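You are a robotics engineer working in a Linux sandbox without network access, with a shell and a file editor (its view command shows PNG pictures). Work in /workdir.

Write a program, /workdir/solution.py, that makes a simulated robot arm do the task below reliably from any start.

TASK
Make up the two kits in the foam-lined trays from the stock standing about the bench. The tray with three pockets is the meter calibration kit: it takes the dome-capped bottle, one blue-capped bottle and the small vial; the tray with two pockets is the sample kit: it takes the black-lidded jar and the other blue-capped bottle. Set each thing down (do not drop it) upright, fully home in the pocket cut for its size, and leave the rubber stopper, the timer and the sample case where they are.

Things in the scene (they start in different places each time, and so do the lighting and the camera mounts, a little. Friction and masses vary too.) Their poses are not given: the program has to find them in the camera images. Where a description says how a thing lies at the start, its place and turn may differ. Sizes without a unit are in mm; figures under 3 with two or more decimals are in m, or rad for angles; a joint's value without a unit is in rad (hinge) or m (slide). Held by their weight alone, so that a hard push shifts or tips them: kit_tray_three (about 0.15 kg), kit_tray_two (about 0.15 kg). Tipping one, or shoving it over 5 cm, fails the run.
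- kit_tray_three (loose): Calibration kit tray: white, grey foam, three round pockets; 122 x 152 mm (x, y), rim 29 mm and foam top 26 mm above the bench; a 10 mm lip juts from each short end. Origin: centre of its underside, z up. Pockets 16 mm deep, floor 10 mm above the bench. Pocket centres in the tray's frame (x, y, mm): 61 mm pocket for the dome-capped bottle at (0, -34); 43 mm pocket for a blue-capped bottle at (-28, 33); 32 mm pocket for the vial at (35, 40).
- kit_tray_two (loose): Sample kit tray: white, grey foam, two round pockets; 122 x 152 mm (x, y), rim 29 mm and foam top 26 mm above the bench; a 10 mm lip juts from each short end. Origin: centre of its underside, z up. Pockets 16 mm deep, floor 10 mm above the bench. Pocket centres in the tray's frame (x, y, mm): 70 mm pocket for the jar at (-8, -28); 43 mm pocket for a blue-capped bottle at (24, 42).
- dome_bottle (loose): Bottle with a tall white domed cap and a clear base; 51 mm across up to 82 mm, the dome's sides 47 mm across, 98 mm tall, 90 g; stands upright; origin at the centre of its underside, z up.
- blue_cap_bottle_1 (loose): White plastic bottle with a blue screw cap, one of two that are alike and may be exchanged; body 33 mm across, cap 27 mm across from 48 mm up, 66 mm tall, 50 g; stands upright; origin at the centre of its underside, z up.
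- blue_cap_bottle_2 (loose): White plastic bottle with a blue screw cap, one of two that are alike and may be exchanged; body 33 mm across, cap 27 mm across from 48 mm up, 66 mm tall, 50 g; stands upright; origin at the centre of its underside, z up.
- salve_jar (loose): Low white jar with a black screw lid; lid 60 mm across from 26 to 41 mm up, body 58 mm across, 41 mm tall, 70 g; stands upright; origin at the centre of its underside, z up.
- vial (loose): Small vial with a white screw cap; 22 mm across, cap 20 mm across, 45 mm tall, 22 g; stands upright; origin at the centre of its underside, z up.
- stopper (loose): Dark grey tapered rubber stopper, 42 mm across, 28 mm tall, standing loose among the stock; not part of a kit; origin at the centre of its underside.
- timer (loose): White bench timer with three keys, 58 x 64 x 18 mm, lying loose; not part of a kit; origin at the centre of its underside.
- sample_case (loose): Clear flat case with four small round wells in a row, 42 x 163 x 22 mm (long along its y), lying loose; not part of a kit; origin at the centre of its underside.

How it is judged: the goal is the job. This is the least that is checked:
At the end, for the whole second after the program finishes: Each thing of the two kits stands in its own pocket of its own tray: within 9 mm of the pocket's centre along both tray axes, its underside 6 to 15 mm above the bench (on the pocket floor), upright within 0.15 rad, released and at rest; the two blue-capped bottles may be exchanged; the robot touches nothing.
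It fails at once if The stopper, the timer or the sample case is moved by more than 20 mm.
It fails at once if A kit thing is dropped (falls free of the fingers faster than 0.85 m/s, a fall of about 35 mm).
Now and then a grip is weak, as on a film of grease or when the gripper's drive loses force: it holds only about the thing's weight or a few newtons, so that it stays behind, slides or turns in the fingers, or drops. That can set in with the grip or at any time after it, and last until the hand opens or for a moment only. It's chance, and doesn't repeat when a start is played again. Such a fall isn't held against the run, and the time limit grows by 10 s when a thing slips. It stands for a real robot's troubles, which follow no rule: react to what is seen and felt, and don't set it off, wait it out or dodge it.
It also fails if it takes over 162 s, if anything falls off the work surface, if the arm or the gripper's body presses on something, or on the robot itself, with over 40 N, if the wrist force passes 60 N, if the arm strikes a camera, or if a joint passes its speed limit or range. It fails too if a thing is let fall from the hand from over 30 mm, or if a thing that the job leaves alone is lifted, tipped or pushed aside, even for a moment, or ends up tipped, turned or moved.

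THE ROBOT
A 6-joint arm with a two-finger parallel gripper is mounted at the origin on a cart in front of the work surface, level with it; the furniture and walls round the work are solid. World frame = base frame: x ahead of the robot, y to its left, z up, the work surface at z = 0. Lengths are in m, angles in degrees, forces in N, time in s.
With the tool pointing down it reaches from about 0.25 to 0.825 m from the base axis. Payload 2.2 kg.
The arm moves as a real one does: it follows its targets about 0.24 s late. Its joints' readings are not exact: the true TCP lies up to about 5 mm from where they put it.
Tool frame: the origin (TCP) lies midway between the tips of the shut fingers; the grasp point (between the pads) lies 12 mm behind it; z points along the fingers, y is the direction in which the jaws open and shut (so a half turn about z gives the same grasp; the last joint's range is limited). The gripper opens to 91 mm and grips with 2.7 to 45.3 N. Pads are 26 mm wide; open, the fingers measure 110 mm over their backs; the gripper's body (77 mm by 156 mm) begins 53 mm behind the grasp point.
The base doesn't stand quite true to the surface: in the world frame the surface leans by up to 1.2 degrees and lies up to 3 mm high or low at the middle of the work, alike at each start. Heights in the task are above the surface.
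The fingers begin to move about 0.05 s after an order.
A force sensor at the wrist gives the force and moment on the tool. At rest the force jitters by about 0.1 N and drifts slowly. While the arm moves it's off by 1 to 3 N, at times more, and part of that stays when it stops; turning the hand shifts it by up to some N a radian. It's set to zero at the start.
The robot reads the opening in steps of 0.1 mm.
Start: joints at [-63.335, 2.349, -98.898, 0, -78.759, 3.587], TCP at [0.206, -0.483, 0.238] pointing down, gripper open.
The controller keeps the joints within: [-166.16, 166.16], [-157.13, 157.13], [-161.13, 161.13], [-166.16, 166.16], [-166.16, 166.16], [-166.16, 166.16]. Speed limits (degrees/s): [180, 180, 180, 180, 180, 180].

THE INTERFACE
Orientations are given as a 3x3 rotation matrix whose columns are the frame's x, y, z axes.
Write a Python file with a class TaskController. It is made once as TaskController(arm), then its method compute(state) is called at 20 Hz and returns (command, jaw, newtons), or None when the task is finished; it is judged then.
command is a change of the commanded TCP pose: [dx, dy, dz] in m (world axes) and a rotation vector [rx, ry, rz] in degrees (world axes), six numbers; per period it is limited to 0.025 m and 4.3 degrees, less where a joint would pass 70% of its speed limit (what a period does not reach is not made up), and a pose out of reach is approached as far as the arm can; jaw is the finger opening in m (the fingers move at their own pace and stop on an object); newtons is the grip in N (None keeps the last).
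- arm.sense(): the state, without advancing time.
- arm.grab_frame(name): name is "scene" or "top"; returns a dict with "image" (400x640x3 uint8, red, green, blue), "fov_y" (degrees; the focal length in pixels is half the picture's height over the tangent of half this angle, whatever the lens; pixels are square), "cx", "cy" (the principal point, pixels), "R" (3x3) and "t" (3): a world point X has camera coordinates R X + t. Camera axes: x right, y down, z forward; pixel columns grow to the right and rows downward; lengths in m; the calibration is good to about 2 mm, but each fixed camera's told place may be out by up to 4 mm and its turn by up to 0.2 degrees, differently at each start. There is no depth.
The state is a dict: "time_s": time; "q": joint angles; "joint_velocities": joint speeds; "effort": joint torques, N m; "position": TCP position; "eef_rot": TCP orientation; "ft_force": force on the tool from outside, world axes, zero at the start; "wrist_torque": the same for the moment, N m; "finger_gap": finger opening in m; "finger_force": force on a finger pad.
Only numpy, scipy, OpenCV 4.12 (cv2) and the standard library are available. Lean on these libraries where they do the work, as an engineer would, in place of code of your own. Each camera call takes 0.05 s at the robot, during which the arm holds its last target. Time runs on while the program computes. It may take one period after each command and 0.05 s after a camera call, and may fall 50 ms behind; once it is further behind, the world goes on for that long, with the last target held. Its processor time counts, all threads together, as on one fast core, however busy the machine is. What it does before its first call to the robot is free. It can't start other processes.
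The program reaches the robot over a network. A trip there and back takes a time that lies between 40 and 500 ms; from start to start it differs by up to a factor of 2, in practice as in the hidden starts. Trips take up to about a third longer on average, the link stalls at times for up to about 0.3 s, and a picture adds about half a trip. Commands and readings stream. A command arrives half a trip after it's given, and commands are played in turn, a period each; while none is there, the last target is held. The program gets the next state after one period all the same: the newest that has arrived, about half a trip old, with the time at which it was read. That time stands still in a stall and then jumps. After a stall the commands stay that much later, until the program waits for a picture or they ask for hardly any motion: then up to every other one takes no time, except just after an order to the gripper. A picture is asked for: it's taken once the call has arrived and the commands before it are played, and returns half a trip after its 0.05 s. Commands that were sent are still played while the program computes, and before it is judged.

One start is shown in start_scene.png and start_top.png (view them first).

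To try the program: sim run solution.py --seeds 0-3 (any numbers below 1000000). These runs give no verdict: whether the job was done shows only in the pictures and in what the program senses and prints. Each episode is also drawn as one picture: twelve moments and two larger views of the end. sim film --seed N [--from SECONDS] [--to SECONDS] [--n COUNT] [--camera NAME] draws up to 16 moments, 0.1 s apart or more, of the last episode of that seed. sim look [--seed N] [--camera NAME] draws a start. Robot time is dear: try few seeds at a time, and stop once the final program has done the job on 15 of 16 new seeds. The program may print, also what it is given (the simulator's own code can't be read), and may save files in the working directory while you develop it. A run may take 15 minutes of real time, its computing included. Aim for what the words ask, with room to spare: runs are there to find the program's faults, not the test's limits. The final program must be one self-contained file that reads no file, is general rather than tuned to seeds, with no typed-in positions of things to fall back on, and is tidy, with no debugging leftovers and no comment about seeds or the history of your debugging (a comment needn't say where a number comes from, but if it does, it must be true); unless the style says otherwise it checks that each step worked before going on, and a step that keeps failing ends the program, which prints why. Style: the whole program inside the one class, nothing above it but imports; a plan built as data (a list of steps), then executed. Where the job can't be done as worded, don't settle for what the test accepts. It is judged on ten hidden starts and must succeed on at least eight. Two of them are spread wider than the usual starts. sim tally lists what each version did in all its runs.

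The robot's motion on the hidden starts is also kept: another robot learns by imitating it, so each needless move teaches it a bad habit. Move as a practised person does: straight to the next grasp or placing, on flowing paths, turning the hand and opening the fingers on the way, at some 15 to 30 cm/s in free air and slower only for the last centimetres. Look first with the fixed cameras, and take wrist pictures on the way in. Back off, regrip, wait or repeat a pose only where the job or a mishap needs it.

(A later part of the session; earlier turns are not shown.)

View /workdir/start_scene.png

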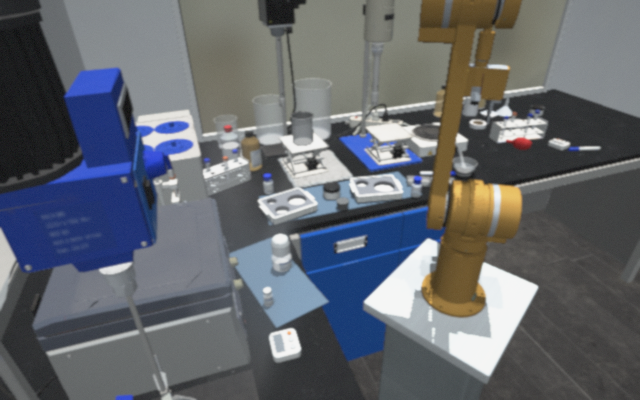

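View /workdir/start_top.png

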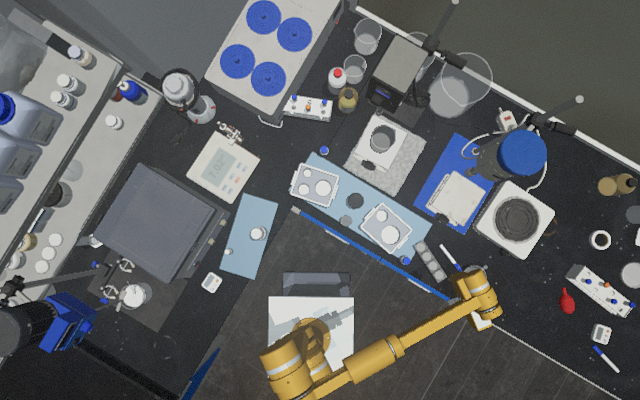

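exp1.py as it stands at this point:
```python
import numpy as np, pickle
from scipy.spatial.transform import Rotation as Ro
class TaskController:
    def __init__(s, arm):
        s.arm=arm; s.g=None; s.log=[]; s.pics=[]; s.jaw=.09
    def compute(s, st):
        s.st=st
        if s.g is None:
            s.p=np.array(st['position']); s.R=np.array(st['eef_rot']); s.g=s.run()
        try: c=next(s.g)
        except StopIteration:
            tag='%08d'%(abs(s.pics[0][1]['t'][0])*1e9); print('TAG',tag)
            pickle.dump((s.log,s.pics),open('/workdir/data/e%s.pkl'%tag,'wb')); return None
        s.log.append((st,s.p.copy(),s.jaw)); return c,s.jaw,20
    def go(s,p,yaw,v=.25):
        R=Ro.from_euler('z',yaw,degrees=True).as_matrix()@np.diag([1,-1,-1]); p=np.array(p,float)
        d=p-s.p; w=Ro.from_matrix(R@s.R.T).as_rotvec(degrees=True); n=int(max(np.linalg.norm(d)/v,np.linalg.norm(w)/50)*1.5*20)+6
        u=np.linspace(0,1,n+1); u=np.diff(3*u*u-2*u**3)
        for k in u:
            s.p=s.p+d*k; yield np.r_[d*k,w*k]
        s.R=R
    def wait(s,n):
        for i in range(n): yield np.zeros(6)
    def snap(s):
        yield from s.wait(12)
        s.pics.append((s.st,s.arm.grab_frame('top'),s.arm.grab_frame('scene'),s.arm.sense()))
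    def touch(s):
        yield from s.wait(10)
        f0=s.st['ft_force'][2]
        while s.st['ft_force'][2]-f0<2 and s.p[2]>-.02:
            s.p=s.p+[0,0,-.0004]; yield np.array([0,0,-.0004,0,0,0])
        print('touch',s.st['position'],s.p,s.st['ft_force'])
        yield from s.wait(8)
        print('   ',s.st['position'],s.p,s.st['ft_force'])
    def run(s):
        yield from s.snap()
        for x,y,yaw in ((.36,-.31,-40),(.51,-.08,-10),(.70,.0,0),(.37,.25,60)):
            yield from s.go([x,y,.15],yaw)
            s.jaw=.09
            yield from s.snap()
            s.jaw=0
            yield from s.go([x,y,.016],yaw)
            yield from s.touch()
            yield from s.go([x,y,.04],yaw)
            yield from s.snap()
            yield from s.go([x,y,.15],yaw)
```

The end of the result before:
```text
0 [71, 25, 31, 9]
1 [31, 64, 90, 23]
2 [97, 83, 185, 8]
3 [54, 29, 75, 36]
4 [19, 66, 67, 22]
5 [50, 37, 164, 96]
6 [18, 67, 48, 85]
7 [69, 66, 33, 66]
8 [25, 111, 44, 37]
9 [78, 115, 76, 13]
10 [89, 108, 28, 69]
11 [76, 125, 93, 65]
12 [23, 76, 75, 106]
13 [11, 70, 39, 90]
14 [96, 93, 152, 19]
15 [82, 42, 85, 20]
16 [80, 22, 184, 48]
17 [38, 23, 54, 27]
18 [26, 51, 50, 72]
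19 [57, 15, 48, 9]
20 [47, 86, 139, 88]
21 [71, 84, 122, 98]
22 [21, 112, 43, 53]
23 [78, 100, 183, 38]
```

```bash
cd /workdir; python3 - <<'E'
s=open('exp1.py').read()
s=s[:s.index("    def run(s)")]+'''    def run(s):
        yield from s.snap()
        zero=abs(s.pics[0][1]['t'][0]+0.04025325)<1e-6
        for x,y,yaw,t in ((.42,-.30,-35,0),(.42,-.12,30,zero),(.52,-.02,90,zero),(.68,.05,0,0),(.45,.20,110,0),(.17,.36,150,1)):
            s.jaw=.09
            yield from s.go([x,y,.14],yaw)
            yield from s.snap()
            if not t: continue
            s.jaw=0
            yield from s.go([x,y,.02],yaw)
            yield from s.touch()
            yield from s.go([x,y,.04],yaw)
            yield from s.snap()
            yield from s.go([x,y,.14],yaw)
'''
open('exp1.py','w').write(s)
E
time sim run exp1.py --seeds 0-3; ls data/e*
```

```text
seed 0: ran (48.44 s)
  peaks (forces smoothed over 0.04 s; joint_speed as a share of its limit): {'wrist_N': 48.27, 'joint_speed': 0.27}
  printed:
    touch [ 4.20165614e-01 -1.20209485e-01  2.43077348e-04] [ 0.42   -0.12   -0.0044] [-2.49638571 -0.53423228  4.36898349]
        [ 4.20170155e-01 -1.20212110e-01  8.10993803e-05] [ 0.42   -0.12   -0.0044] [-9.17299844  2.54185395 36.33368616]
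    touch [ 0.52014236 -0.02034407  0.00115031] [ 0.52   -0.02   -0.0036] [-1.3785869  -2.14763945  2.16309336]
        [ 0.52015829 -0.02034337  0.0010197 ] [ 0.52   -0.02   -0.0036] [-6.80229681 -1.57977519 22.5025261 ]
    touch [0.17001454 0.35967067 0.00909654] [0.17   0.36   0.0044] [-0.75996742 -3.17117673  4.67149163]
        [0.17001958 0.35967188 0.00895333] [0.17   0.36   0.0044] [ -5.8523131  -11.62183118  41.25787943]
    TAG 40253249
seed 1: ran (32.79 s)
  peaks (forces smoothed over 0.04 s; joint_speed as a share of its limit): {'wrist_N': 48.27, 'joint_speed': 0.27}
  printed:
    touch [0.17001766 0.3596741  0.00909349] [0.17   0.36   0.0044] [-1.97881564 -0.56977411  5.4821669 ]
        [0.17002053 0.35966845 0.00895242] [0.17   0.36   0.0044] [-7.08362322 -8.21020292 41.3071705 ]
    TAG 47934128
seed 2: ran (31.01 s)
  peaks (forces smoothed over 0.04 s; joint_speed as a share of its limit): {'wrist_N': 48.0, 'joint_speed': 0.27}
  printed:
    touch [0.1701168  0.359649   0.00909745] [0.17   0.36   0.0044] [-1.59935785 -2.18164307  4.92881537]
        [0.1701186  0.35964465 0.00895279] [0.17   0.36   0.0044] [-6.81530803 -9.65297461 41.24871753]
    TAG 35774151
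seed 3: ran (32.32 s)
  peaks (forces smoothed over 0.04 s; joint_speed as a share of its limit): {'wrist_N': 48.23, 'joint_speed': 0.27}
  printed:
    touch [0.17001949 0.35967113 0.00907067] [0.17   0.36   0.0044] [-1.57181426 -2.7949265   8.86180671]
        [0.17002074 0.35966708 0.00894967] [0.17   0.36   0.0044] [ -6.28054704 -10.0684522   41.39611107]
    TAG 44585229
seed 0 drawn, picture: /workdir/pics/film_28_0.png
seed 1 drawn, picture: /workdir/pics/film_28_1.png
seed 2 drawn, picture: /workdir/pics/film_28_2.png
seed 3 drawn, picture: /workdir/pics/film_28_3.png
4 run
data/e35774151.pkl
data/e40253249.pkl
data/e44585229.pkl
data/e47934128.pkl

real	2m42.341s
user	0m0.068s
sys	0m0.008s
```

```bash
cd /workdir; mv data/e40253249.pkl data/e0.pkl; mv data/e47934128.pkl data/e1.pkl; mv data/e35774151.pkl data/e2.pkl; mv data/e44585229.pkl data/e3.pkl
cat > cam.py <<'E'
import numpy as np
from scipy.spatial.transform import Rotation as Ro
def proj(f,P,e=np.zeros(6),k=0):
    C=-f['R'].T@f['t']+e[:3]; R=Ro.from_rotvec(e[3:]).as_matrix()@f['R']
    c=(P-C)@R.T; F=200/np.tan(np.radians(f['fov_y'])/2); n=c[...,:2]/c[...,2:]
    return F*n*(1+k*(n**2).sum(-1,keepdims=True))+[f['cx'],f['cy']]
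E
python3 - <<'E'
import pickle,cv2,numpy as np
from cam import proj
np.set_printoptions(suppress=True,precision=4,linewidth=200)
g,E=pickle.load(open('ba.pkl','rb'))
log,pics=pickle.load(open('data/e0.pkl','rb'))
rows=[[],[]]
for st,t,sc,_ in pics[1:]:
    for ci,f in enumerate((t,sc)):
        p=st['position']; uv=proj(f,p,E[0,ci],g[28+ci]); c=np.round(proj(f,p+[0,0,.04])).astype(int)
        im=cv2.resize(f['image'][c[1]-40:c[1]+40,c[0]-40:c[0]+40,::-1],None,fx=5,fy=5,interpolation=cv2.INTER_CUBIC)
        for s in(-1,0,1):
            uv=proj(f,p+s*st['eef_rot'][:,1]*st['finger_gap']/2,E[0,ci],g[28+ci])
            cv2.circle(im,tuple(np.round((uv-c+40.5)*5-.5).astype(int).tolist()),2,(0,0,255),-1)
        rows[ci].append(im)
    print(st['position'],st['q'],st['ft_force'],st['wrist_torque'])
for r in rows: r.append(r[0]*0)
cv2.imwrite('pics/a.png',np.vstack([np.hstack(r[k:k+5]) for k in(0,5) for r in rows]))
for st,p,j in log[10:130:2]: print('%.3f'%st['time_s'],st['position'],p,j,'%.4f'%st['finger_gap'],st['finger_force'],st['ft_force'],st['wrist_torque'])
E
```

View /workdir/pics/a.png

View /workdir/pics/film_28_0.png

```text
[ 0.4182 -0.3001  0.1396] [ -32.0069    5.2459 -107.2974    0.0075  -67.5397    3.0945] [-1.0194  0.2578 -0.3776] [0.0129 0.0236 0.0118]
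[ 0.4205 -0.1212  0.1409] [ -11.7765   -6.3795 -118.6716    0.0076  -67.5787  -41.651 ] [-1.3197 -1.0699 -0.1435] [-0.0252  0.0379  0.0194]
[ 0.4196 -0.12    0.0391] [ -11.7188    1.9438 -123.5149    0.1201  -54.5141  -41.7687] [-1.51   -1.2035 -0.0291] [-0.0235  0.0454  0.0127]
[ 0.5198 -0.0209  0.141 ] [   1.2818    5.8641 -106.4561    0.0604  -67.6598  -88.5144] [-1.1573 -2.0469 -0.3579] [-0.0547  0.0458  0.0238]
[ 0.5195 -0.0203  0.0391] [   1.3223   13.3123 -110.7546    0.1217  -55.981   -88.7688] [-0.8195 -2.357  -0.1511] [-0.0559  0.0336  0.0167]
[0.6792 0.0493 0.1419] [  6.9125  28.0443 -79.0121   0.0159 -72.7577   6.2249] [-1.1688 -0.3784  0.0929] [-0.0053  0.041   0.0091]
[0.4509 0.199  0.1409] [  27.6086    1.9707 -110.5813    0.0475  -67.4406  -82.1102] [-0.9392 -2.2341 -0.0067] [-0.0653  0.0328  0.0244]
[0.1706 0.3585 0.1408] [  69.232   -12.821  -124.2473    0.097   -68.4694  -80.7285] [ 0.3355 -2.3289  0.0539] [-0.075   0.0008  0.025 ]
[0.1697 0.359  0.039 ] [  69.3488   -3.8473 -129.2177    0.149   -54.6707  -80.7297] [ 0.3536 -2.3526 -0.0333] [-0.0724 -0.0075  0.0101]
0.392 [ 0.2056 -0.4826  0.2376] [ 0.2056 -0.4826  0.2376] 0.09 0.0900 0.0 [ 0.0529  0.0249 -0.031 ] [ 0.0004 -0.0035  0.0042]
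0.475 [ 0.2056 -0.4826  0.2376] [ 0.206  -0.4823  0.2375] 0.09 0.0900 0.0 [ 0.0286 -0.1126 -0.2169] [ 0.0075 -0.0015 -0.0007]
1.392 [ 0.2056 -0.4826  0.2376] [ 0.2089 -0.4798  0.2362] 0.09 0.0900 0.0 [-0.2348 -0.1028 -0.0131] [ 0.0006 -0.0018  0.0015]
1.467 [ 0.2056 -0.4826  0.2376] [ 0.2144 -0.4751  0.2336] 0.09 0.0900 0.0 [-0.003   0.0917  0.0772] [-0.0013 -0.0027 -0.0015]
1.592 [ 0.2056 -0.4826  0.2376] [ 0.2223 -0.4684  0.2301] 0.09 0.0900 0.0 [ 0.0709 -0.0783  0.0588] [-0.0039  0.0028 -0.0001]
1.692 [ 0.2056 -0.4826  0.2376] [ 0.2321 -0.4601  0.2256] 0.09 0.0900 0.0 [ 0.0569 -0.0047 -0.1683] [-0.0015 -0.0014 -0.0043]
1.792 [ 0.2062 -0.4824  0.2382] [ 0.2437 -0.4502  0.2203] 0.09 0.0900 0.0 [-0.3955  0.151  -0.316 ] [-0.0109  0.0261  0.0049]
1.883 [ 0.2091 -0.4808  0.2387] [ 0.2566 -0.4392  0.2144] 0.09 0.0900 0.0 [-0.0767 -0.18    0.0021] [-0.0117  0.0214  0.007 ]
2.000 [ 0.2156 -0.4754  0.2354] [ 0.2707 -0.4272  0.208 ] 0.09 0.0900 0.0 [-0.414  -0.2268  0.0279] [-0.001   0.0324 -0.0028]
2.083 [ 0.2218 -0.4698  0.232 ] [ 0.2856 -0.4144  0.2012] 0.09 0.0900 0.0 [-0.476  -0.1891  0.0045] [0.0007 0.023  0.0039]
2.175 [ 0.2301 -0.4627  0.2279] [ 0.3011 -0.4013  0.1942] 0.09 0.0900 0.0 [-0.9263 -0.0273 -0.0415] [-0.0035  0.0147  0.0002]
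2.292 [ 0.2428 -0.452   0.222 ] [ 0.3167 -0.388   0.187 ] 0.09 0.0900 0.0 [-0.162   0.3759  0.1029] [-0.0024  0.0285 -0.004 ]
2.392 [ 0.2552 -0.4414  0.2163] [ 0.3323 -0.3747  0.1799] 0.09 0.0900 0.0 [-0.5738 -0.3957 -0.4894] [-0.0094  0.0289  0.0009]
2.492 [ 0.2689 -0.4299  0.2102] [ 0.3475 -0.3617  0.173 ] 0.09 0.0900 0.0 [-0.9777 -0.1313 -0.5396] [-0.0005  0.0254  0.0003]
2.592 [ 0.2834 -0.4176  0.2036] [ 0.3621 -0.3493  0.1664] 0.09 0.0900 0.0 [-0.9742 -0.0382 -0.0867] [0.0041 0.0196 0.0016]
2.692 [ 0.2981 -0.405   0.197 ] [ 0.3757 -0.3378  0.1602] 0.09 0.0900 0.0 [-0.8014  0.0124 -0.3021] [-0.0039  0.0213 -0.001 ]
2.783 [ 0.3118 -0.3934  0.1919] [ 0.388  -0.3273  0.1546] 0.09 0.0900 0.0 [ 0.3885  0.1124 -1.2337] [0.0046 0.0146 0.0036]
2.892 [ 0.3284 -0.3797  0.1863] [ 0.3987 -0.3181  0.1497] 0.09 0.0900 0.0 [-0.5377 -0.6895  0.459 ] [ 0.0146  0.0228 -0.0007]
2.983 [ 0.3423 -0.3679  0.1804] [ 0.4076 -0.3106  0.1457] 0.09 0.0900 0.0 [-0.5824 -0.4803  0.1921] [0.0102 0.0198 0.01  ]
3.075 [ 0.3556 -0.3565  0.1743] [ 0.4143 -0.3049  0.1426] 0.09 0.0900 0.0 [-0.5295  0.6994  0.2903] [0.0109 0.0167 0.0014]
3.192 [ 0.3716 -0.3427  0.1669] [ 0.4185 -0.3013  0.1407] 0.09 0.0900 0.0 [-0.6094 -0.3757  0.0759] [ 0.0109  0.0185 -0.0014]
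3.292 [ 0.3841 -0.3319  0.1612] [ 0.42 -0.3   0.14] 0.09 0.0900 0.0 [-0.5373  0.0063 -0.3783] [0.0104 0.0204 0.0121]
3.392 [ 0.3949 -0.3222  0.1554] [ 0.42 -0.3   0.14] 0.09 0.0900 0.0 [-0.9811 -0.0665  0.1988] [0.0201 0.0127 0.0064]
3.492 [ 0.4033 -0.3138  0.1492] [ 0.42 -0.3   0.14] 0.09 0.0900 0.0 [-0.6567  0.568  -0.4446] [0.0162 0.0123 0.0033]
3.592 [ 0.4095 -0.3072  0.1441] [ 0.42 -0.3   0.14] 0.09 0.0900 0.0 [-0.7012  0.4746 -0.3351] [0.0167 0.0083 0.0091]
3.675 [ 0.413  -0.3033  0.1411] [ 0.42 -0.3   0.14] 0.09 0.0900 0.0 [-0.9632  0.27   -0.2489] [0.0235 0.0101 0.0072]
3.792 [ 0.4156 -0.3004  0.1389] [ 0.42 -0.3   0.14] 0.09 0.0900 0.0 [-0.6548 -0.1352 -0.0468] [0.0109 0.0058 0.0019]
3.892 [ 0.4174 -0.2999  0.1391] [ 0.42 -0.3   0.14] 0.09 0.0900 0.0 [-0.6738  0.0409 -0.3267] [-0.0042  0.0071  0.0093]
4.775 [ 0.4202 -0.3003  0.1408] [ 0.42   -0.2989  0.14  ] 0.09 0.0900 0.0 [-0.916  -0.0318 -0.1694] [0.0047 0.0348 0.0073]
4.875 [ 0.4202 -0.3003  0.1408] [ 0.42   -0.2958  0.14  ] 0.09 0.0900 0.0 [-0.8439  0.0263 -0.2426] [0.0023 0.0198 0.0031]
4.958 [ 0.4202 -0.3003  0.1408] [ 0.42   -0.2909  0.14  ] 0.09 0.0900 0.0 [-0.8624  0.1381 -0.2098] [0.0103 0.031  0.004 ]
5.058 [ 0.4202 -0.3003  0.1408] [ 0.42   -0.2843  0.14  ] 0.09 0.0900 0.0 [-0.8482  0.0862 -0.3805] [-0.0029  0.0278  0.0101]
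5.175 [ 0.4204 -0.3     0.1408] [ 0.42   -0.2763  0.14  ] 0.09 0.0900 0.0 [-1.1895 -0.3902 -0.1384] [-0.0068  0.036  -0.002 ]
5.275 [ 0.4211 -0.299   0.1408] [ 0.42   -0.2671  0.14  ] 0.09 0.0900 0.0 [-0.9783 -0.3822 -0.1494] [-0.0043  0.0334  0.0022]
5.375 [ 0.4227 -0.297   0.1417] [ 0.42   -0.2569  0.14  ] 0.09 0.0900 0.0 [-0.7973  0.0442  0.1135] [ 0.0016  0.02   -0.0027]
5.475 [ 0.4231 -0.2928  0.1423] [ 0.42   -0.2459  0.14  ] 0.09 0.0900 0.0 [-0.888  -0.2574  0.0585] [-0.0019  0.0205  0.0024]
5.558 [ 0.4221 -0.2872  0.1418] [ 0.42   -0.2343  0.14  ] 0.09 0.0900 0.0 [-0.8342 -0.1363  0.3853] [-0.0022  0.0456  0.0027]
5.675 [ 0.4213 -0.2781  0.1415] [ 0.42   -0.2222  0.14  ] 0.09 0.0900 0.0 [-0.6286 -0.2122  0.25  ] [-0.0016  0.0427  0.0037]
5.775 [ 0.4216 -0.2695  0.1417] [ 0.42 -0.21  0.14] 0.09 0.0900 0.0 [-0.9466 -0.7045  0.1092] [-0.0002  0.0367  0.0109]
5.875 [ 0.4216 -0.2597  0.1417] [ 0.42   -0.1978  0.14  ] 0.09 0.0900 0.0 [-0.8527 -0.8014  0.2076] [-0.0057  0.0271  0.0103]
5.958 [ 0.4217 -0.2509  0.1417] [ 0.42   -0.1857  0.14  ] 0.09 0.0900 0.0 [-0.8055 -0.2333  0.1786] [-0.0108  0.034   0.0103]
6.067 [ 0.4217 -0.2386  0.1418] [ 0.42   -0.1741  0.14  ] 0.09 0.0900 0.0 [-1.1268  0.1412  0.2932] [-0.0026  0.0296  0.0008]
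6.158 [ 0.4217 -0.2279  0.1418] [ 0.42   -0.1631  0.14  ] 0.09 0.0900 0.0 [-1.7311 -0.3059  0.0899] [-0.0041  0.0463  0.0026]
6.267 [ 0.4218 -0.2149  0.1418] [ 0.42   -0.1529  0.14  ] 0.09 0.0900 0.0 [-2.051  -0.9305 -0.1276] [-0.0044  0.0414  0.0153]
6.375 [ 0.4219 -0.2018  0.1419] [ 0.42   -0.1437  0.14  ] 0.09 0.0900 0.0 [-1.0116 -0.5757 -0.3836] [-0.0031  0.0369  0.0153]
6.458 [ 0.422  -0.1918  0.1419] [ 0.42   -0.1357  0.14  ] 0.09 0.0900 0.0 [-1.5864 -0.755  -0.407 ] [-0.0001  0.0474  0.017 ]
6.567 [ 0.4222 -0.1792  0.1419] [ 0.42   -0.1291  0.14  ] 0.09 0.0900 0.0 [-2.0958 -1.3188 -0.3838] [-0.0048  0.0499  0.0153]
6.675 [ 0.4224 -0.1673  0.1419] [ 0.42   -0.1242  0.14  ] 0.09 0.0900 0.0 [-1.5062 -0.8238  0.1791] [-0.0095  0.0554  0.0178]
6.775 [ 0.4225 -0.157   0.1419] [ 0.42   -0.1211  0.14  ] 0.09 0.0900 0.0 [-1.7249 -1.0115 -0.1596] [-0.0051  0.0498  0.017 ]
6.875 [ 0.4227 -0.1477  0.1419] [ 0.42 -0.12  0.14] 0.09 0.0900 0.0 [-1.342  -0.9987  0.4712] [-0.0019  0.055   0.015 ]
6.975 [ 0.4228 -0.1396  0.1419] [ 0.42 -0.12  0.14] 0.09 0.0900 0.0 [-1.5547 -0.7406  0.2202] [0.0061 0.0541 0.022 ]
7.067 [ 0.4228 -0.1333  0.1418] [ 0.42 -0.12  0.14] 0.09 0.0900 0.0 [-1.767  -0.9203  0.129 ] [-0.0137  0.0572  0.0186]
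7.167 [ 0.4224 -0.1279  0.1415] [ 0.42 -0.12  0.14] 0.09 0.0900 0.0 [-1.3017 -0.4751  0.5414] [-0.0006  0.0316  0.0192]
7.275 [ 0.4214 -0.124   0.1412] [ 0.42 -0.12  0.14] 0.09 0.0900 0.0 [-1.4461 -1.055  -0.4121] [-0.0118  0.0353  0.0112]
7.367 [ 0.4209 -0.1222  0.141 ] [ 0.42 -0.12  0.14] 0.09 0.0900 0.0 [-1.5863 -0.9411 -0.128 ] [-0.016   0.0558  0.0164]
7.483 [ 0.4206 -0.1213  0.1409] [ 0.42 -0.12  0.14] 0.09 0.0900 0.0 [-1.2938 -1.0856 -0.2243] [-0.0243  0.0443  0.0153]
8.358 [ 0.4201 -0.1206  0.1409] [ 0.42   -0.12    0.1366] 0 0.0900 0.0 [-1.2794 -1.1013 -0.1408] [-0.0142  0.0377  0.0184]
8.458 [ 0.4202 -0.1204  0.1408] [ 0.42   -0.12    0.1275] 0 0.0900 0.0 [-1.2784 -0.8478 -0.0593] [-0.013   0.0467  0.008 ]
8.550 [ 0.4202 -0.1203  0.1408] [ 0.42   -0.12    0.1141] 0 0.0900 0.0 [-1.4676 -0.987  -0.1964] [-0.0188  0.0463  0.0148]
8.650 [ 0.4202 -0.1203  0.1408] [ 0.42   -0.12    0.0978] 0 0.0855 0.0 [-1.2467 -1.1385 -0.1996] [-0.0214  0.0346  0.006 ]
```

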